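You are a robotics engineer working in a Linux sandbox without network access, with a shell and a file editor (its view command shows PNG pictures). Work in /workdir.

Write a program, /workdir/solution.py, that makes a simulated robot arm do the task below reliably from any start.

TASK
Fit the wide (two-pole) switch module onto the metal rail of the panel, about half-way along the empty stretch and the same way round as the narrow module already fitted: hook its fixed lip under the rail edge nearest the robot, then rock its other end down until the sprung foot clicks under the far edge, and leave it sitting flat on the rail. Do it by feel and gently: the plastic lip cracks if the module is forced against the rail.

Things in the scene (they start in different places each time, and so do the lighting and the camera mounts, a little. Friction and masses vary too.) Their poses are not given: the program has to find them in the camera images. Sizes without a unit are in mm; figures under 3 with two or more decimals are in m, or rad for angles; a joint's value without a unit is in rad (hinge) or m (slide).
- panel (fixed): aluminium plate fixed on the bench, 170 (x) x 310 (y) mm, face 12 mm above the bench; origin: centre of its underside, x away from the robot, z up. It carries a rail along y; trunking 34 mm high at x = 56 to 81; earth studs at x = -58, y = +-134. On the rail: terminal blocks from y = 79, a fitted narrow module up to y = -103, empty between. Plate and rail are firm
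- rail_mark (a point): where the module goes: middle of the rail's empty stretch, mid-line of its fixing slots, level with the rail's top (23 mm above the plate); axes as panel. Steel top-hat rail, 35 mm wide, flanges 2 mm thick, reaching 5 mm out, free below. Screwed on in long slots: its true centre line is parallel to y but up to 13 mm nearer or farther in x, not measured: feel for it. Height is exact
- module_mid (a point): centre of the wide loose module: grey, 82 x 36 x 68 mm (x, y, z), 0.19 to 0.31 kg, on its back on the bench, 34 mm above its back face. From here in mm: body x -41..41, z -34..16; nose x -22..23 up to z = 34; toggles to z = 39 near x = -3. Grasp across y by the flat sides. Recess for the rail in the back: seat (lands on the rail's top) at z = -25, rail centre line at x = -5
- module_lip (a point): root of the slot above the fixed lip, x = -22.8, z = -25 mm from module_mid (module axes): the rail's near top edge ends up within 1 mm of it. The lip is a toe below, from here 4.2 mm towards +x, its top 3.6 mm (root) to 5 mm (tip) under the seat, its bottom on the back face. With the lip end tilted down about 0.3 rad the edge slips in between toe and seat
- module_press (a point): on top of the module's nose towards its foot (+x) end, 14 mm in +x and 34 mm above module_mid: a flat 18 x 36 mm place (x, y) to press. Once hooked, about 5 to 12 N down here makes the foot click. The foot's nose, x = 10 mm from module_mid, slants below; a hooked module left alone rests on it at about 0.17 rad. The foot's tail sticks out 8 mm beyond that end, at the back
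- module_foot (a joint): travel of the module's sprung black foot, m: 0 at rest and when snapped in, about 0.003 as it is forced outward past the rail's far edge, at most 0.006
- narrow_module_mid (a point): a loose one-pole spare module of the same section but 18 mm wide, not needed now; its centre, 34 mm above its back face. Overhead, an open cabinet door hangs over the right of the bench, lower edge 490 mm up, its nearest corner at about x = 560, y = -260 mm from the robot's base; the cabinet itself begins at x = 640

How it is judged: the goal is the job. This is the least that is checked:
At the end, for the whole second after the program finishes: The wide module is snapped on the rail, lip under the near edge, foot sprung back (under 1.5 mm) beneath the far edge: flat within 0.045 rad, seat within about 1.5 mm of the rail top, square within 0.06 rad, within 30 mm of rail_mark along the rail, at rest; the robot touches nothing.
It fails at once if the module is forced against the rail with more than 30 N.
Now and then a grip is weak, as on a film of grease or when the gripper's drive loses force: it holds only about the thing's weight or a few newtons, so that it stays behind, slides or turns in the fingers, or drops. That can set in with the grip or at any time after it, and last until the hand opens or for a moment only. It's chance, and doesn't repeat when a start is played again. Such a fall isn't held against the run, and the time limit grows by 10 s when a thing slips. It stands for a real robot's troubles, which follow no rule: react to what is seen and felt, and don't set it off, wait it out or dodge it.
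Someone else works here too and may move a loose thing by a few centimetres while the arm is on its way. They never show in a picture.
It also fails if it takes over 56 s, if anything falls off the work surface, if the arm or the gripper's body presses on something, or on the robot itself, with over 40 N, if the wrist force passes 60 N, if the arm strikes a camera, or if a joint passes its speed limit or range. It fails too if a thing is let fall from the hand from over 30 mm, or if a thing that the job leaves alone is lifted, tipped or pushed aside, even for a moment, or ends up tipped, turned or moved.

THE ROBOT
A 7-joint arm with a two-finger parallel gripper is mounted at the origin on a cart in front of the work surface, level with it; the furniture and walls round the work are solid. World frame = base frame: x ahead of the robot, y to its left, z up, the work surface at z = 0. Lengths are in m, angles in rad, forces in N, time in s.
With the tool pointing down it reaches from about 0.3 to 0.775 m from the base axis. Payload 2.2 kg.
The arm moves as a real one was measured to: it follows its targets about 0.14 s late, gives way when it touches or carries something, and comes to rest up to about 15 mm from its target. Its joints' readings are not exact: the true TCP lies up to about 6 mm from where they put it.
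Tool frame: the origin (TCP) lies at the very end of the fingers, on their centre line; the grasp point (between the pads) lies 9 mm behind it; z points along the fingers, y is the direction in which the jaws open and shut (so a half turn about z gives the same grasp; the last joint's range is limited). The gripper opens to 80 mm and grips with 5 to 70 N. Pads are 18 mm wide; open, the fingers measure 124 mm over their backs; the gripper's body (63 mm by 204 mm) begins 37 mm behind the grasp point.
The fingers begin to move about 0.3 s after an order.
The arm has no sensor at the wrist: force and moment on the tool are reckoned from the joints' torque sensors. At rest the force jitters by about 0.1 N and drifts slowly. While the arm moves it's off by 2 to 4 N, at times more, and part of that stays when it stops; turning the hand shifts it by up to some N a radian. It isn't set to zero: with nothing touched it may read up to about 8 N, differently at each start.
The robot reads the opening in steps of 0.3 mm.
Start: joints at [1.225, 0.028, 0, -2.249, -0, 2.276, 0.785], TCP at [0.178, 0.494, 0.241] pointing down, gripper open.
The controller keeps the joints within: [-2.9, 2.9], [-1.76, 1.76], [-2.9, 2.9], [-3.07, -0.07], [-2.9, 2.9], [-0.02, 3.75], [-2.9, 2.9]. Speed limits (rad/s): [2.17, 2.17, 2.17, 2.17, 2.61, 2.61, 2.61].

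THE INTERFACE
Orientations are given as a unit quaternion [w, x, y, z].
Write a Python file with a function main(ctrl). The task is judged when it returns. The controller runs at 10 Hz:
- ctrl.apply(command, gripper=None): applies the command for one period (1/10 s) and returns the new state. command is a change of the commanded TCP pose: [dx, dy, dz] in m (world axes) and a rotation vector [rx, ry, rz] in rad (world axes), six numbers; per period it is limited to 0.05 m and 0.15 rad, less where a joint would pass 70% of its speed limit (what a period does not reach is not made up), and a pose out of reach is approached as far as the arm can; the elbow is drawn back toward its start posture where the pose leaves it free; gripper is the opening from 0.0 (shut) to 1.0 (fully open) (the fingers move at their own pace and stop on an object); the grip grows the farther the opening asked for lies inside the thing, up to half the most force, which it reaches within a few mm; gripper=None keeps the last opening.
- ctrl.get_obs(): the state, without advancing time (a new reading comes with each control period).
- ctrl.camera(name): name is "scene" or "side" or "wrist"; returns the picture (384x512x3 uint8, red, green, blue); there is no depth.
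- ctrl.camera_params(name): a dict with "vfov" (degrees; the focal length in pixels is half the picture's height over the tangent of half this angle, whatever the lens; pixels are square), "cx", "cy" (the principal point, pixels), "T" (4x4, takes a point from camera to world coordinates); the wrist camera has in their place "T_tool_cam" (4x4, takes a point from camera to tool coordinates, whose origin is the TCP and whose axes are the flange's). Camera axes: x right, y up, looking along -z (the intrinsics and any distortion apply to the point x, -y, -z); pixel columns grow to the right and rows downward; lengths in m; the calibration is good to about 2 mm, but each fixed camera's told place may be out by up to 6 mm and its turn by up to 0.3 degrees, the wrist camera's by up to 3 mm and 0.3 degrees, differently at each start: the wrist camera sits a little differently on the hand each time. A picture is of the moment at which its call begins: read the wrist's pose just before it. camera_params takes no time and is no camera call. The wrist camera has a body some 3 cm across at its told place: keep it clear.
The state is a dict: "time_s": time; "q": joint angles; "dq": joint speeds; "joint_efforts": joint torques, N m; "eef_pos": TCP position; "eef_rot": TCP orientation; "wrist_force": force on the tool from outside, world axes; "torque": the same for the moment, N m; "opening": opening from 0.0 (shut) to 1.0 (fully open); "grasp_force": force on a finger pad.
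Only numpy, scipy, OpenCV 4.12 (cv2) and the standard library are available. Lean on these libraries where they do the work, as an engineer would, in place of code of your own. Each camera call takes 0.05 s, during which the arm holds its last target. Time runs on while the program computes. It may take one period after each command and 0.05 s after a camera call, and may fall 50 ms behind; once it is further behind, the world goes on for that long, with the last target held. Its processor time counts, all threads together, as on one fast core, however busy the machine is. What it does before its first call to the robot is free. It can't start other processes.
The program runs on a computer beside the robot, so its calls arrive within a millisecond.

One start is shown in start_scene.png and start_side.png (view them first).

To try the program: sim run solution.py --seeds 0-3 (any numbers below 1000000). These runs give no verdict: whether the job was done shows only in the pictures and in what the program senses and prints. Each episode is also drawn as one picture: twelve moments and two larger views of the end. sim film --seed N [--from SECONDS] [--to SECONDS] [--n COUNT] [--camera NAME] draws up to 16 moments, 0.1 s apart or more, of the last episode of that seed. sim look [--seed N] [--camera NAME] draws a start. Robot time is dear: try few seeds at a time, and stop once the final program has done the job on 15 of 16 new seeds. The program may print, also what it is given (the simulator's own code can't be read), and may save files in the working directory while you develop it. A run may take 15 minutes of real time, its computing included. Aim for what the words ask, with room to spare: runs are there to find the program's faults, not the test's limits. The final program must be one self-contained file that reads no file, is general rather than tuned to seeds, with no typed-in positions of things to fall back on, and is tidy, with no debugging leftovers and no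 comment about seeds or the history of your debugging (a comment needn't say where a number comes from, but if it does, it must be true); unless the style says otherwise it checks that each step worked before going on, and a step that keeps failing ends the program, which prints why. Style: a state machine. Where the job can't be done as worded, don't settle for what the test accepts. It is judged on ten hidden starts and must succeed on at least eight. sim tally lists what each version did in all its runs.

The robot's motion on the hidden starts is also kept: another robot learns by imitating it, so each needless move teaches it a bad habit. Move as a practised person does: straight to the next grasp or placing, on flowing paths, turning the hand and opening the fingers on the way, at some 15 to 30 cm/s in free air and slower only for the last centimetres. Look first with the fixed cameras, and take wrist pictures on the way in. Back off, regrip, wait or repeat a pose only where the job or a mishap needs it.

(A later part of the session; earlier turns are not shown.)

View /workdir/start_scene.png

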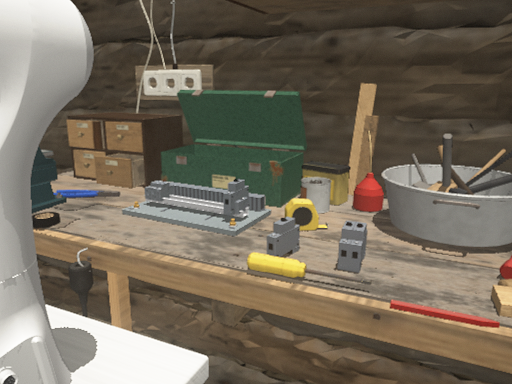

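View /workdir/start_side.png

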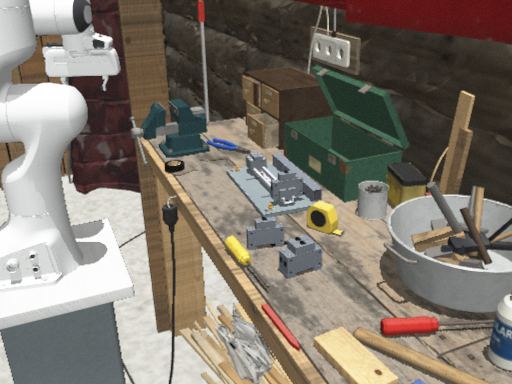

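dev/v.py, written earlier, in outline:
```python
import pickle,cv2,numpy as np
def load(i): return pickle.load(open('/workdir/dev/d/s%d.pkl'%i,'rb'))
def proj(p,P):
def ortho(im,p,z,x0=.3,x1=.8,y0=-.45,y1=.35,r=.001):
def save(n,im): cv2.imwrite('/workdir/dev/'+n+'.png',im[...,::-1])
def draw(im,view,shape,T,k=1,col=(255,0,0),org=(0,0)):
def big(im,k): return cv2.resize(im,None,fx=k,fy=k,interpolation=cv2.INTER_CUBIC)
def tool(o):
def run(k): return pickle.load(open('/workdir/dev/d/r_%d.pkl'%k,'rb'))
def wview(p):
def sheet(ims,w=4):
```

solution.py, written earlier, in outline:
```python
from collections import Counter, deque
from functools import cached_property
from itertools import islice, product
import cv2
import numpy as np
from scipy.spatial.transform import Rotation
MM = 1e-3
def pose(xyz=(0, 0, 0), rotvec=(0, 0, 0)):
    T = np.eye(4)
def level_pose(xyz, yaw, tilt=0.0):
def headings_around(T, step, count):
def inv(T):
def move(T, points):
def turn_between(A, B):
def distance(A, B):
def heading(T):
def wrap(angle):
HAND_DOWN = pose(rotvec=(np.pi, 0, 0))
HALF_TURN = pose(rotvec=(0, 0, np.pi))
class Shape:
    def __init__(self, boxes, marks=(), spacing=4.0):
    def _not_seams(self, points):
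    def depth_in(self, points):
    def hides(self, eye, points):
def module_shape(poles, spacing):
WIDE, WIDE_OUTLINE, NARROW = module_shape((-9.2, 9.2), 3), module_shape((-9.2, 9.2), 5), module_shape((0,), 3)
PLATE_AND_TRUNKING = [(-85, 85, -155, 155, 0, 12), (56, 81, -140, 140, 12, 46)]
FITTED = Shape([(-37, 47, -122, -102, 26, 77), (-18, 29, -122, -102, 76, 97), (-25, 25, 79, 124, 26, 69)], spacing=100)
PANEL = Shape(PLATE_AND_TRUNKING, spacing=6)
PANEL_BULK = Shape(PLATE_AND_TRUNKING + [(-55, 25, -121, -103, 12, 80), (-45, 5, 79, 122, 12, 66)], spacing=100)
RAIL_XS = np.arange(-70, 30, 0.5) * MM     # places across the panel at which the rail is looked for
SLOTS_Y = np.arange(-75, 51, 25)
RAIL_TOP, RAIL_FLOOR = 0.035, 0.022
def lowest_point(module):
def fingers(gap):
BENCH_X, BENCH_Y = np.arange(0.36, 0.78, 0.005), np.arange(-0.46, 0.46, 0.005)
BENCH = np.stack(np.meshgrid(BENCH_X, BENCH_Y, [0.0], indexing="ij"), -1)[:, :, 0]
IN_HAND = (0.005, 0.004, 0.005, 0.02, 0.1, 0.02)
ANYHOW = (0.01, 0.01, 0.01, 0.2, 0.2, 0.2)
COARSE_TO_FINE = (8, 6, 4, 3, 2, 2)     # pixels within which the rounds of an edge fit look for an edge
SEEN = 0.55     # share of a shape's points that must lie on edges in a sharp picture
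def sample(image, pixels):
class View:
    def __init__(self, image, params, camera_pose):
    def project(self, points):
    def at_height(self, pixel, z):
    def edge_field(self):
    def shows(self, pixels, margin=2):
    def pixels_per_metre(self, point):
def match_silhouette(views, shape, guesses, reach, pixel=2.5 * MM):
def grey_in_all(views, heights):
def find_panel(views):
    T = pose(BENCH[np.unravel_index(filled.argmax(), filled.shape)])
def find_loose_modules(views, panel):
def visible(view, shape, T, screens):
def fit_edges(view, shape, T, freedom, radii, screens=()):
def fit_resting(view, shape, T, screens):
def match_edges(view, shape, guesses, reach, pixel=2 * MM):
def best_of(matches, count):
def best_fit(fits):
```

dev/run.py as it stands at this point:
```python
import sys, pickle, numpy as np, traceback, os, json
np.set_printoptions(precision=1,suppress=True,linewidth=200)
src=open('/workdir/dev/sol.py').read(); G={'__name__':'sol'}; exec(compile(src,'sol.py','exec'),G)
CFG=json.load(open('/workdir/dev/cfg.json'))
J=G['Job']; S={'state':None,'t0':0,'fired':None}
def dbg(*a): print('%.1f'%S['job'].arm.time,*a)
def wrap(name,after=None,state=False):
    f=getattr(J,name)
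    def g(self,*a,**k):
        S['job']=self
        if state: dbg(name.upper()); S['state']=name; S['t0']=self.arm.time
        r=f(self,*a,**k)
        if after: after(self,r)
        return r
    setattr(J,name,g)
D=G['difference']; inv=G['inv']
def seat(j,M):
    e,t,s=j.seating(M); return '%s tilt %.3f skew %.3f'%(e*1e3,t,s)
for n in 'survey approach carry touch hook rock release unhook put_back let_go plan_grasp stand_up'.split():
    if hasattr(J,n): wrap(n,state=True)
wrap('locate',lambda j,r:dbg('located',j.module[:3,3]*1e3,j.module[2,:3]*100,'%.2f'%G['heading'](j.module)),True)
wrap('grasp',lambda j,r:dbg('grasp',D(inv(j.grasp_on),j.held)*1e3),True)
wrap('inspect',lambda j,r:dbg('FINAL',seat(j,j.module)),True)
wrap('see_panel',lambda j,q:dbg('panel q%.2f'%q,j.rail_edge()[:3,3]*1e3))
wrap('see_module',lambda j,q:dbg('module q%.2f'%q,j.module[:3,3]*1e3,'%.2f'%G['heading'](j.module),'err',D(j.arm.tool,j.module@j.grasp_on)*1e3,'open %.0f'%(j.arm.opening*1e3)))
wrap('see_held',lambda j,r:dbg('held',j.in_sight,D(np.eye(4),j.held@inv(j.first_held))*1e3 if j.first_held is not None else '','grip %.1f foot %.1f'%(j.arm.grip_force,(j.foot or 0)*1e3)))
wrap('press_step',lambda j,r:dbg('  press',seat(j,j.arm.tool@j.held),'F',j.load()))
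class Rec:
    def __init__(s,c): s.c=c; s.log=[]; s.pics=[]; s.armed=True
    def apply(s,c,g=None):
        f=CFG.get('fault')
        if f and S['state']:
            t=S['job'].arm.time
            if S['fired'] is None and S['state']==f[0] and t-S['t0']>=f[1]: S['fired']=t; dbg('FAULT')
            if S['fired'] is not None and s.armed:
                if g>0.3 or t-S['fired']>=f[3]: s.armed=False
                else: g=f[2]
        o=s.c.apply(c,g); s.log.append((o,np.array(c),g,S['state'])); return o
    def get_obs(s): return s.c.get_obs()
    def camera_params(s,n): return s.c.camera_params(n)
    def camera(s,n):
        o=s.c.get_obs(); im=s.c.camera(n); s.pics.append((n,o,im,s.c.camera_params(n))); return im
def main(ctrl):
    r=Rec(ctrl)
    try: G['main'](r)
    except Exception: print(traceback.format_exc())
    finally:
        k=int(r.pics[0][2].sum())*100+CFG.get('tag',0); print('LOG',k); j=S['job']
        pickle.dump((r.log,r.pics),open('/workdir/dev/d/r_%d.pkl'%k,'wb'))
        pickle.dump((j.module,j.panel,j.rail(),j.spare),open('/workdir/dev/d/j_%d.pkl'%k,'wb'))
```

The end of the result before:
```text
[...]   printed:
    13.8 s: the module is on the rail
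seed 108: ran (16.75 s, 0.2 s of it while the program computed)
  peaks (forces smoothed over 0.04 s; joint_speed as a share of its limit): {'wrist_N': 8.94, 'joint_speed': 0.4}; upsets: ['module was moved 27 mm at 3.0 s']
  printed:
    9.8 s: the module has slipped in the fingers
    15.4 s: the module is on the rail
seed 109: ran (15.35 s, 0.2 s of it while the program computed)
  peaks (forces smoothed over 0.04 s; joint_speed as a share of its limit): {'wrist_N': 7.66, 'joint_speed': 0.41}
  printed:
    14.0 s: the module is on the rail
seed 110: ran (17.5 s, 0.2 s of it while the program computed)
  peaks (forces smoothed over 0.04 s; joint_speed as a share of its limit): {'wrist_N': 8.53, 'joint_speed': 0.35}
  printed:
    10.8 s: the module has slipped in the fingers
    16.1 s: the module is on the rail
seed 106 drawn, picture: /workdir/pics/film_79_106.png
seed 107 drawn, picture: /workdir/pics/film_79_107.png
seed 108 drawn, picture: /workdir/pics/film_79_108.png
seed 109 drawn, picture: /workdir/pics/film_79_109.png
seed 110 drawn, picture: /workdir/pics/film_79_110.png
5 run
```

```bash
cd /workdir; cat dev/o*.txt | grep -o "upsets.*" | sed 's/[0-9.]\+/N/g' | sort | uniq -c; sim film --seed 108 --from 8.8 --to 12.4 --n 12 --camera wrist;  sim film --seed 110 --from 9.8 --to 13.1 --n 12 --camera wrist
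```

```text
     11 upsets: ['module was moved N mm at N s']
picture: /workdir/pics/part_2_108.png
picture: /workdir/pics/part_3_110.png
```

View /workdir/pics/part_2_108.png

View /workdir/pics/part_3_110.png

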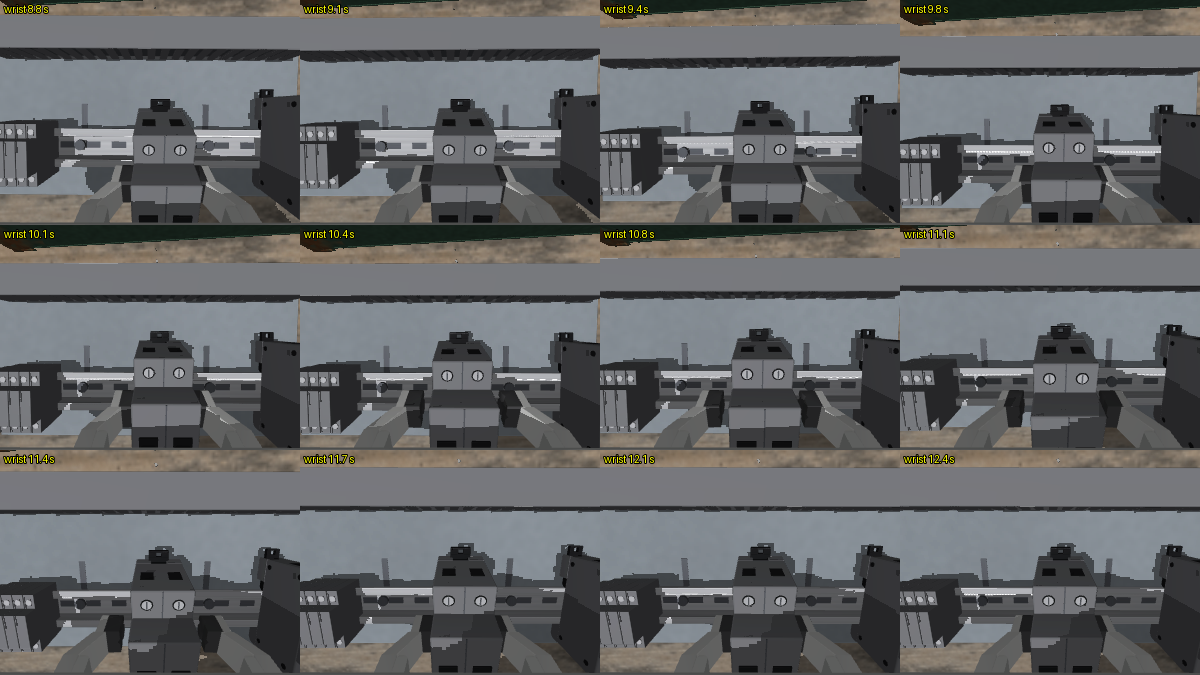

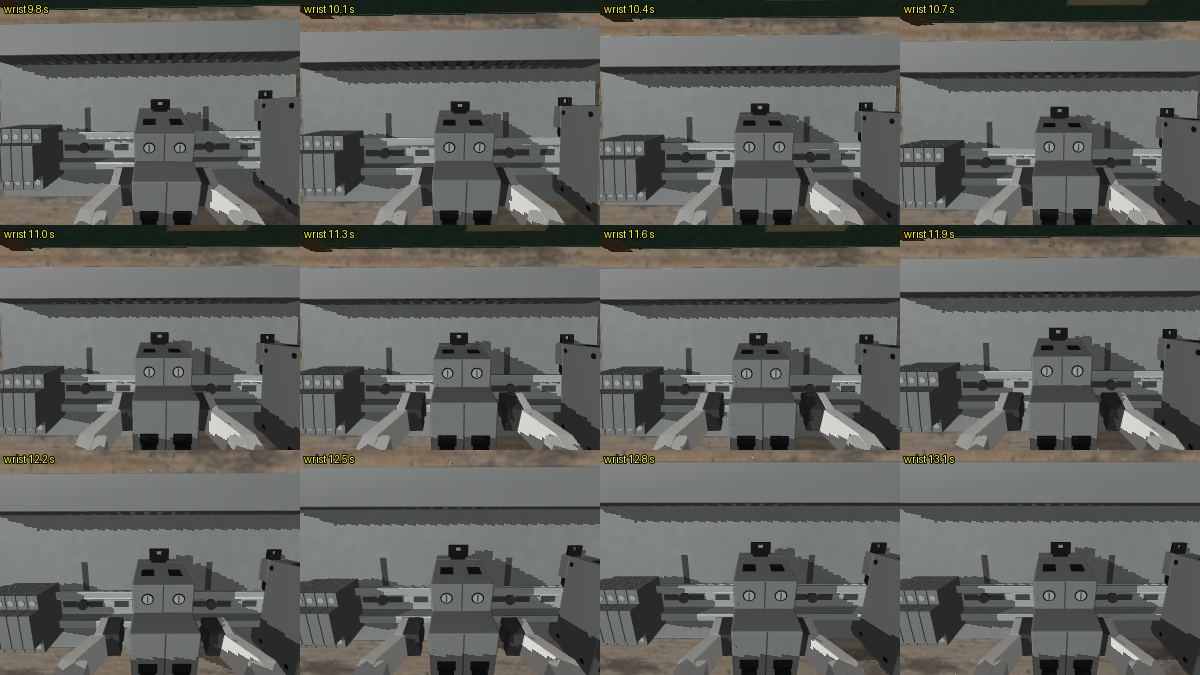

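```bash
cd /workdir; echo '{"tag":4}' > dev/cfg.json; sed -i "s#/workdir/dev/sol.py#/workdir/solution.py#; s#'panel q%.2f'%q#'panel q'#; s#'module q%.2f'%q#'module q',j.in_sight#" dev/run.py; sim run dev/run.py --seeds 108,110 > dev/o32.txt; grep -vE "panel q|module q" dev/o32.txt | awk '/^seed/||/HOOK/{p=1} /SURVEY/{p=0} p' | cut -c1-150
```

```text
seed 108: ran (16.38 s, 0.28 s of it while the program computed)
  peaks (forces smoothed over 0.04 s; joint_speed as a share of its limit): {'wrist_N': 8.27, 'joint_speed': 0.42}; upsets: ['module was moved 27 mm a
  printed:
    10.5 HOOK
    10.7   press [ 9.1 -0.1  0.1] tilt 0.330 skew 0.002 F [-1.8 -0.6  2. ]
    10.8   press [ 8.9 -0.2  0.1] tilt 0.330 skew 0.005 F [-1.8 -0.   0.5]
    10.9   press [ 8.8 -0.1  0.1] tilt 0.329 skew 0.010 F [-1.7  0.3  2. ]
    10.9 held True [ 0.2  0.1 -0.3  0.9 -8.9  0.3] grip 35.0 foot 0.0
    11.0   press [8.  0.  0.3] tilt 0.334 skew 0.012 F [-1.9 -0.2  2.1]
    11.1   press [ 6.4 -0.   0.3] tilt 0.335 skew 0.010 F [-2.   0.2  2. ]
    11.2   press [ 3.6 -0.5  0.3] tilt 0.338 skew 0.007 F [-2.6  1.5  3. ]
    11.2 held True [ 0.2  0.1 -0.4  1.4 -9.7  0.4] grip 35.0 foot 0.0
    11.4   press [ 1.5 -0.9  0.5] tilt 0.336 skew 0.002 F [-5.9  0.4  5.4]
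    11.5   press [ 1.5 -0.8  0.4] tilt 0.332 skew 0.001 F [-5.9  0.3  5. ]
    11.6   press [ 1.5 -0.9  0.4] tilt 0.329 skew 0.002 F [-6.  -0.3  4. ]
    11.6 held True [  0.2   0.1  -0.4   1.5 -13.2   0.6] grip 35.0 foot 0.0
    11.6 ROCK
    11.7   press [ 1.6 -0.9  0.3] tilt 0.322 skew 0.003 F [-5.7 -0.7  5.8]
    11.8   press [ 1.6 -0.9  0.4] tilt 0.310 skew 0.003 F [-7.4 -1.2  8.2]
    11.9   press [ 1.5 -1.   0.3] tilt 0.289 skew 0.004 F [-5.8 -0.4  6.5]
    11.9 held True [  0.2   0.1  -0.4   1.5 -13.5   0.9] grip 35.0 foot 0.0
    12.1   press [ 1.5 -1.   0. ] tilt 0.259 skew 0.003 F [-2.3  0.8  1.4]
    12.2   press [ 1.5 -0.3 -0.3] tilt 0.238 skew 0.003 F [-1.8  0.2  0.1]
    12.3   press [1.3 0.8 0.1] tilt 0.213 skew 0.003 F [-4.2  1.3  5.4]
    12.3 held True [  0.2   0.1  -0.3   1.3 -11.2   0.2] grip 35.0 foot 0.2
    12.4   press [1.3 0.9 0.2] tilt 0.182 skew 0.004 F [-4.2  0.9  3.6]
    12.5   press [1.4 0.9 0.1] tilt 0.163 skew 0.004 F [-3.8  0.9  4.4]
    12.6   press [1.4 0.9 0.1] tilt 0.141 skew 0.004 F [-3.9  0.1  4.1]
    12.6 held True [ 0.3  0.1 -0.1  1.   5.6  0.7] grip 35.0 foot 0.2
    12.8   press [0.8 0.9 0.8] tilt 0.127 skew 0.005 F [-3.8  0.   5.8]
    12.9   press [0.9 0.9 0.7] tilt 0.109 skew 0.004 F [-3.8  0.4  5.7]
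    13.0   press [0.8 0.9 0.8] tilt 0.086 skew 0.004 F [-3.2 -0.5  5.9]
    13.0 held True [  0.1   0.   -0.3   1.8 -13.5   1.6] grip 35.0 foot 2.3
    13.1   press [1.4 0.9 0. ] tilt 0.035 skew 0.004 F [-3.4 -1.2  5.6]
    13.2   press [1.5 0.8 0.1] tilt 0.021 skew 0.004 F [-2.6 -1.2  6.9]
    13.2 held True [ 0.1  0.  -0.1  1.8 -8.4  1.8] grip 35.0 foot -0.2
    13.4   press [1.3 0.8 0.3] tilt 0.009 skew 0.004 F [-2.7 -0.6  7. ]
    13.4 held True [ 0.1  0.1 -0.2  1.6 -9.8  1.4] grip 35.0 foot -0.2
    13.4 RELEASE
    13.5   press [1.4 0.8 0.1] tilt -0.003 skew 0.004 F [-2.4 -0.1  4.8]
    13.6   press [1.5 0.8 0. ] tilt -0.004 skew 0.003 F [-2.  -0.4  4.6]
    13.7   press [ 1.5  0.7 -0. ] tilt -0.005 skew 0.002 F [-1.6 -0.3  4.4]
    13.8   press [1.8 0.1 0.2] tilt -0.006 skew 0.002 F [-1.1  0.9  1.6]
    13.9 INSPECT
    15.0 s: the module is on the rail
    15.0 FINAL [0.8 1.  1.4] tilt 0.001 skew 0.005
    LOG 6733403704
seed 110: ran (15.18 s, 0.33 s of it while the program computed)
  peaks (forces smoothed over 0.04 s; joint_speed as a share of its limit): {'wrist_N': 6.68, 'joint_speed': 0.35}
  printed:
    9.5 HOOK
    9.6   press [10.3  1.1  0.4] tilt 0.333 skew 0.003 F [-2.5 -0.4  3.2]
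    9.7   press [9.2 0.5 0.1] tilt 0.334 skew 0.002 F [-0.7  0.3 -0.3]
    9.8   press [7.7 0.2 0.3] tilt 0.335 skew 0.007 F [-2.1 -0.4  2.4]
    9.8 held True [ 0.1  0.3 -0.3 -2.9 -8.5 -7.8] grip 34.9 foot 0.0
    10.0   press [ 5.7 -0.3  0.3] tilt 0.338 skew 0.012 F [-2.3 -0.   1.1]
    10.1   press [ 4.  -0.5  0.4] tilt 0.340 skew 0.013 F [-3.2  0.   1.6]
    10.2   press [ 2.2 -0.6  0.5] tilt 0.339 skew 0.010 F [-4.3 -0.7  1.3]
    10.2 held True [  0.    0.3  -0.3  -2.5 -12.4  -8.3] grip 34.9 foot 0.0
    10.3   press [ 2.2 -0.6  0.4] tilt 0.328 skew 0.004 F [-5.  -1.1  2.5]
    10.4   press [ 2.  -0.6  0.5] tilt 0.325 skew 0.004 F [-5.6 -1.6  3.3]
    10.4 ROCK
    10.5   press [ 2.1 -0.7  0.5] tilt 0.322 skew 0.004 F [-5.5 -1.8  4.9]
    10.6   press [ 2.  -0.7  0.6] tilt 0.309 skew 0.004 F [-5.6 -2.8  6.6]
    10.7   press [ 1.9 -0.8  0.5] tilt 0.289 skew 0.004 F [-4.8 -2.   4.3]
    10.7 held True [  0.1   0.3  -0.3  -2.6 -15.1  -8.8] grip 34.9 foot 0.0
    10.9   press [ 2.1 -0.8  0.2] tilt 0.257 skew 0.002 F [-1.9 -1.5  0.5]
    11.0   press [ 1.9 -0.7  0.3] tilt 0.237 skew 0.002 F [-2.6 -0.7  3.2]
    11.1   press [ 1.6 -0.7  0.4] tilt 0.210 skew 0.002 F [-4.4 -0.6  5.5]
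    11.1 held True [  0.1   0.3  -0.3  -2.6 -15.   -8.2] grip 34.9 foot 0.0
    11.2   press [ 1.4 -0.7  0.5] tilt 0.177 skew 0.003 F [-5.1  0.6  7. ]
    11.3   press [ 1.5 -0.6  0.3] tilt 0.159 skew 0.002 F [-3.9  0.5  5.2]
    11.4   press [ 1.5 -0.6  0.3] tilt 0.137 skew 0.002 F [-3.4  0.5  5.4]
    11.4 held True [  0.1   0.3  -0.3  -2.1 -12.8  -7.5] grip 34.9 foot 0.8
    11.6   press [ 1.1 -0.7  0.3] tilt 0.108 skew 0.002 F [-4.6  0.5  6.9]
    11.7   press [ 1.3 -0.6  0.2] tilt 0.089 skew 0.002 F [-2.7 -0.1  6.9]
    11.8   press [ 1.  -0.6  0.4] tilt 0.067 skew 0.001 F [-2.8  0.4  7.6]
    11.8 held True [  0.1   0.3  -0.3  -2.4 -18.2  -7.9] grip 34.9 foot 2.0
    11.9   press [ 1.1 -0.6  0.2] tilt 0.037 skew 0.001 F [-3.8 -0.   8. ]
    12.0   press [ 1.1 -0.5  0.1] tilt 0.026 skew 0.001 F [-3.2 -0.5  8.4]
    12.0 held True [  0.1   0.3  -0.3  -1.9 -17.2  -7.3] grip 34.9 foot 2.0
    12.2   press [ 1.1 -0.5  0.1] tilt 0.011 skew 0.002 F [-2.5 -0.   7.7]
    12.2 held True [  0.1   0.3  -0.3  -2.6 -14.6  -7.7] grip 34.9 foot 0.0
    12.2 RELEASE
    12.3   press [ 1.  -0.5  0.1] tilt 0.004 skew 0.002 F [-2.6  0.   5.6]
    12.4   press [ 1.1 -0.5  0. ] tilt 0.001 skew 0.001 F [-1.6  0.3  4.1]
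    12.5   press [ 1.1 -0.5  0. ] tilt 0.001 skew 0.002 F [-1.7  0.   4.3]
    12.6   press [ 1.1 -0.3  0.1] tilt 0.000 skew 0.002 F [-0.9 -0.5  3.1]
    12.7 INSPECT
    13.8 s: the module is on the rail
    13.8 FINAL [ 0.6 -0.6  2.4] tilt 0.003 skew 0.003
    LOG 7213832404
seed 108 drawn, picture: /workdir/pics/film_81_108.png
seed 110 drawn, picture: /workdir/pics/film_81_110.png
2 run
```

```bash
cd /workdir; awk '/^seed 110/{exit} 1' dev/o32.txt | grep -vE "panel q|module q|press" | head -24 | cut -c1-130; sim run solution.py --seeds 111-115 | tee dev/f3.txt; sim tally
```

```text
seed 108: ran (16.38 s, 0.28 s of it while the program computed)
  peaks (forces smoothed over 0.04 s; joint_speed as a share of its limit): {'wrist_N': 8.27, 'joint_speed': 0.42}; upsets: ['modu
  printed:
    0.0 SURVEY
    0.1 APPROACH
    4.5 GRASP
    5.2 held True  grip 34.9 foot 0.0
    5.2 grasp [ -2.3   0.1  -0.8 -14.2   1.8  -0.1]
    5.2 CARRY
    5.3 held True [ 0.  -0.  -0.   9.2  3.4  6. ] grip 10.1 foot 0.0
    5.3 s: the grip gives way as the module is lifted
    5.3 PUT_BACK
    5.3 LET_GO
    6.3 GRASP
    6.9 held True [ 0.3  0.   0.2 13.7 -3.4  1. ] grip 35.0 foot 0.0
    6.9 grasp [-2.   0.  -0.6 -0.6 -1.7  0.9]
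    6.9 CARRY
    7.2 held True [ 0.1 -0.  -0.  -0.5  0.7  0.5] grip 35.0 foot 0.0
    7.4 held True [ 0.   0.   0.  -1.8  2.  -0.9] grip 35.0 foot 0.0
    7.7 held True [ 0.1  0.  -0.   0.4  1.3 -0.3] grip 35.0 foot 0.0
    7.9 held True [ 0.1 -0.  -0.1  0.  -1.8 -0.1] grip 35.0 foot 0.0
    8.2 held True [ 0.1 -0.1 -0.1  1.5 -0.3  0.8] grip 35.0 foot 0.0
    8.4 held True [ 0.1 -0.  -0.   2.  -0.2  1.3] grip 35.0 foot 0.0
    8.7 held True [ 0.  -0.  -0.   1.6 -3.3  0.3] grip 35.0 foot 0.2
seed 111: ran (14.87 s, 0.22 s of it while the program computed)
  peaks (forces smoothed over 0.04 s; joint_speed as a share of its limit): {'wrist_N': 8.9, 'joint_speed': 0.38}
  printed:
    13.5 s: the module is on the rail
seed 112: ran (14.27 s, 0.22 s of it while the program computed)
  peaks (forces smoothed over 0.04 s; joint_speed as a share of its limit): {'wrist_N': 8.74, 'joint_speed': 0.56}
  printed:
    12.9 s: the module is on the rail
seed 113: ran (14.27 s, 0.23 s of it while the program computed)
  peaks (forces smoothed over 0.04 s; joint_speed as a share of its limit): {'wrist_N': 8.14, 'joint_speed': 0.37}
  printed:
    12.9 s: the module is on the rail
seed 114: ran (14.67 s, 0.22 s of it while the program computed)
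  peaks (forces smoothed over 0.04 s; joint_speed as a share of its limit): {'wrist_N': 7.12, 'joint_speed': 0.32}
  printed:
    13.3 s: the module is on the rail
seed 115: ran (15.32 s, 0.22 s of it while the program computed)
  peaks (forces smoothed over 0.04 s; joint_speed as a share of its limit): {'wrist_N': 7.5, 'joint_speed': 0.34}
  printed:
    14.0 s: the module is on the rail
seed 111 drawn, picture: /workdir/pics/film_86_111.png
seed 112 drawn, picture: /workdir/pics/film_86_112.png
seed 113 drawn, picture: /workdir/pics/film_86_113.png
seed 114 drawn, picture: /workdir/pics/film_86_114.png
seed 115 drawn, picture: /workdir/pics/film_86_115.png
5 run
version 1, dev/p0.py: 2 runs, on seeds 0-1; peak wrist force 0 N, highest fall 0 mm, largest shift of a thing to be left alone 0 mm
version 2, dev/p0.py: 12 runs, on seeds 2-13; peak wrist force 0 N, highest fall 0 mm, largest shift of a thing to be left alone 0 mm
version 3, dev/p1.py: 1 runs, on seeds 0; peak wrist force 1 N, highest fall 0 mm, largest shift of a thing to be left alone 0 mm
version 4, dev/run.py: 11 runs, on seeds 0-10; peak wrist force 19 N, highest fall 0 mm, largest shift of a thing to be left alone 0 mm
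version 5, dev/run.py: 3 runs, on seeds 3,6,9; peak wrist force 10 N, highest fall 0 mm, largest shift of a thing to be left alone 0 mm
version 6, dev/run.py: 20 runs, on seeds 0-2,4-5,7,20-33; peak wrist force 16 N, highest fall 781 mm, largest shift of a thing to be left alone 22 mm
version 7, dev/run.py: 19 runs, on seeds 0-1,4-5,7,21,26,29-30,32; peak wrist force 60 N, highest fall 95 mm, largest shift of a thing to be left alone 0 mm
version 8, solution.py as it stands: 16 runs, on seeds 100-115; peak wrist force 11 N, highest fall 0 mm, largest shift of a thing to be left alone 0 mm
version 9, dev/run.py: 2 runs, on seeds 108,110; peak wrist force 8 N, highest fall 0 mm, largest shift of a thing to be left alone 0 mm
```

```bash
cd /workdir; cat > dev/t10.py <<'E'
import sys,glob,pickle; sys.dont_write_bytecode=True; sys.path[:0]=['dev','.']
import cv2,numpy as np
from v import sheet,lab,tool,run
ims=[]
for s in range(100,116):
    f=[g for g in glob.glob('pics/film_*_%d.png'%s) if '_81_' not in g][0]
    ims.append(lab(cv2.resize(cv2.imread(f)[675:1125,:600],(400,300),interpolation=cv2.INTER_AREA),str(s)))
cv2.imwrite('dev/a.png',sheet(ims))
import solution as S
log,pics=run(5734956903); _,panel,rail,spare=pickle.load(open('dev/d/j_5734956903.pkl','rb'))
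n,o,im,pp=[p for p in pics if 8.3<p[1]['time_s']<8.7][-1]
v=S.View(im,pp,tool(o)@pp['T_tool_cam'])
T,q=S.search_fallen(v,np.array([.47,-.16,0]),panel,[(S.fingers(.062),tool(o)),(S.FITTED,rail)],[(S.PANEL,panel),(S.NARROW,spare)])
print(T[:3,3],T[2,:3],q,[(w,round(t,2)) for _,w,t in S.lying_grasps(T[2,:3])],S.finger_backs(.05).shape)
E
python3 dev/t10.py; grep -nE "print|open\(|seed|debug|TODO" solution.py; wc -l solution.py
```

View /workdir/dev/a.png

```text
[ 0.485 -0.166  0.015] [-0.  1.  0.] 0.8238341968911918 [(0.045, 0.97), (0.045, -0.97), (0.045, 1.22)] (28, 3)
673:        print(f"{self.arm.time:.1f} s: {why}")
1047:            print(f"{arm.time:.1f} s: the module is on the rail")
1164:        print(f"Gave up: {why}")
1164 solution.py
```

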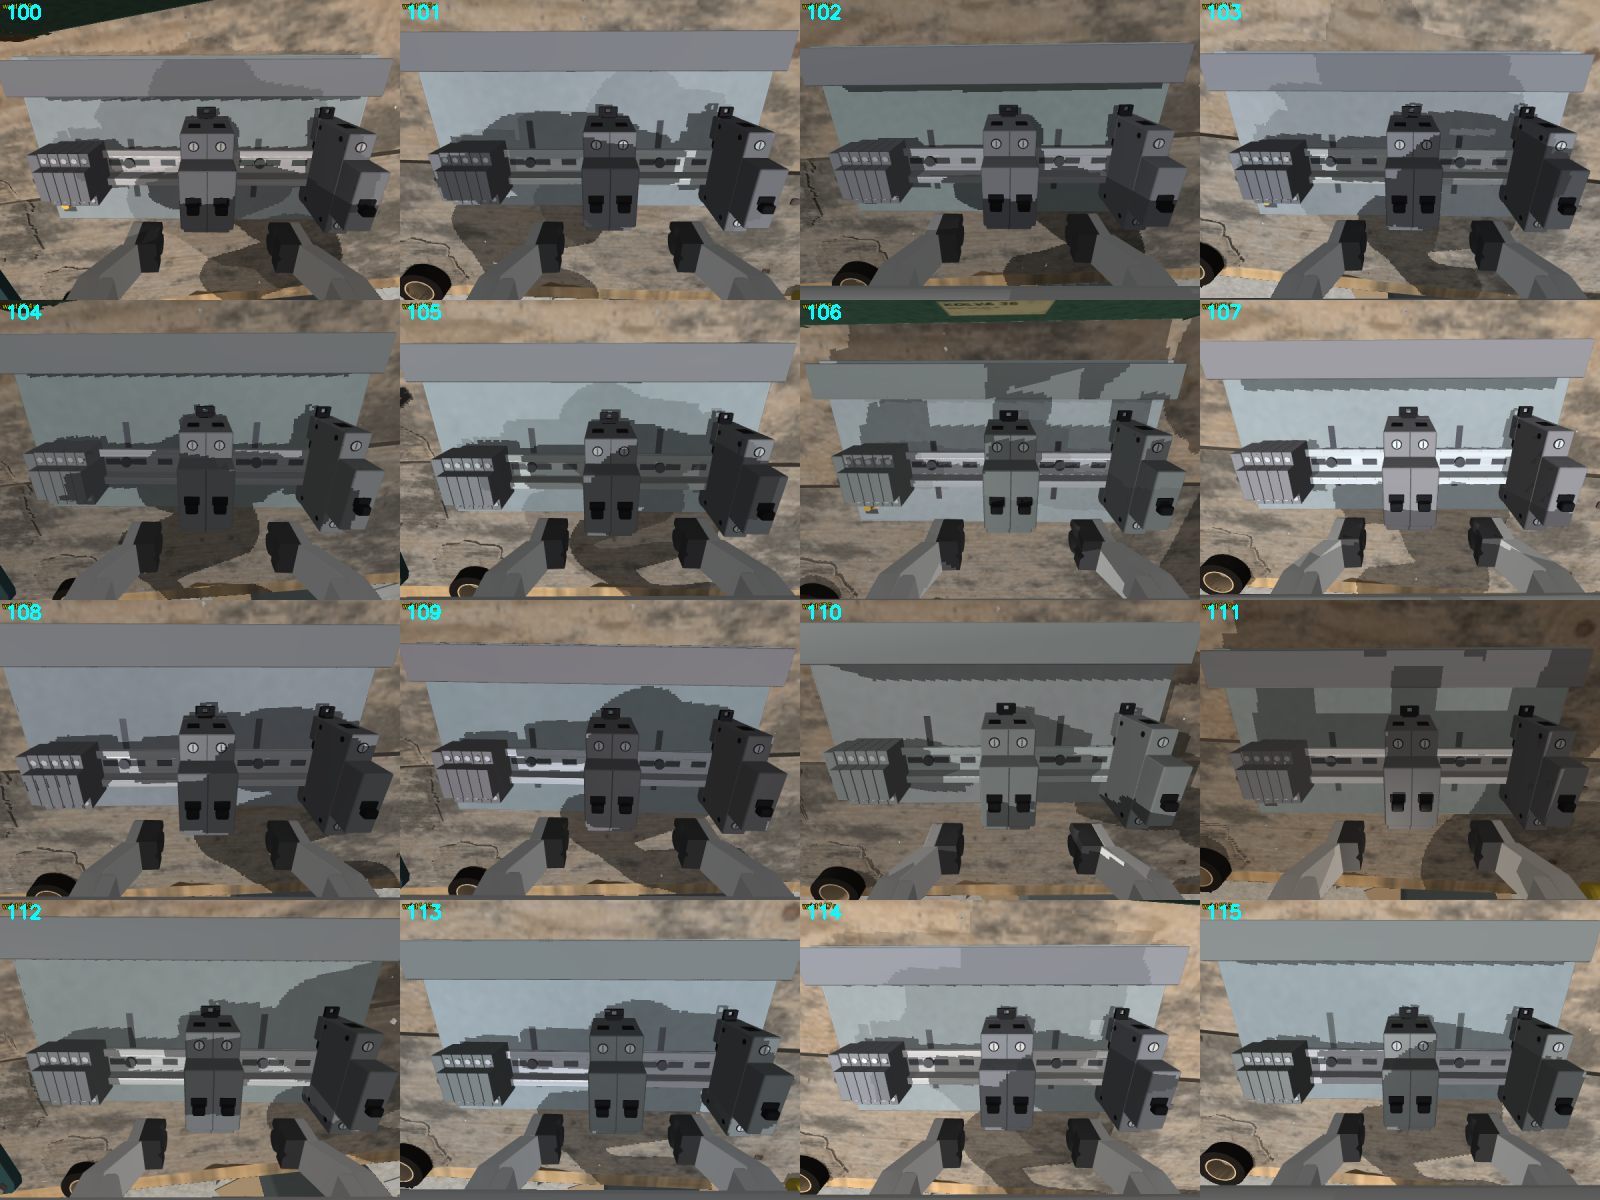

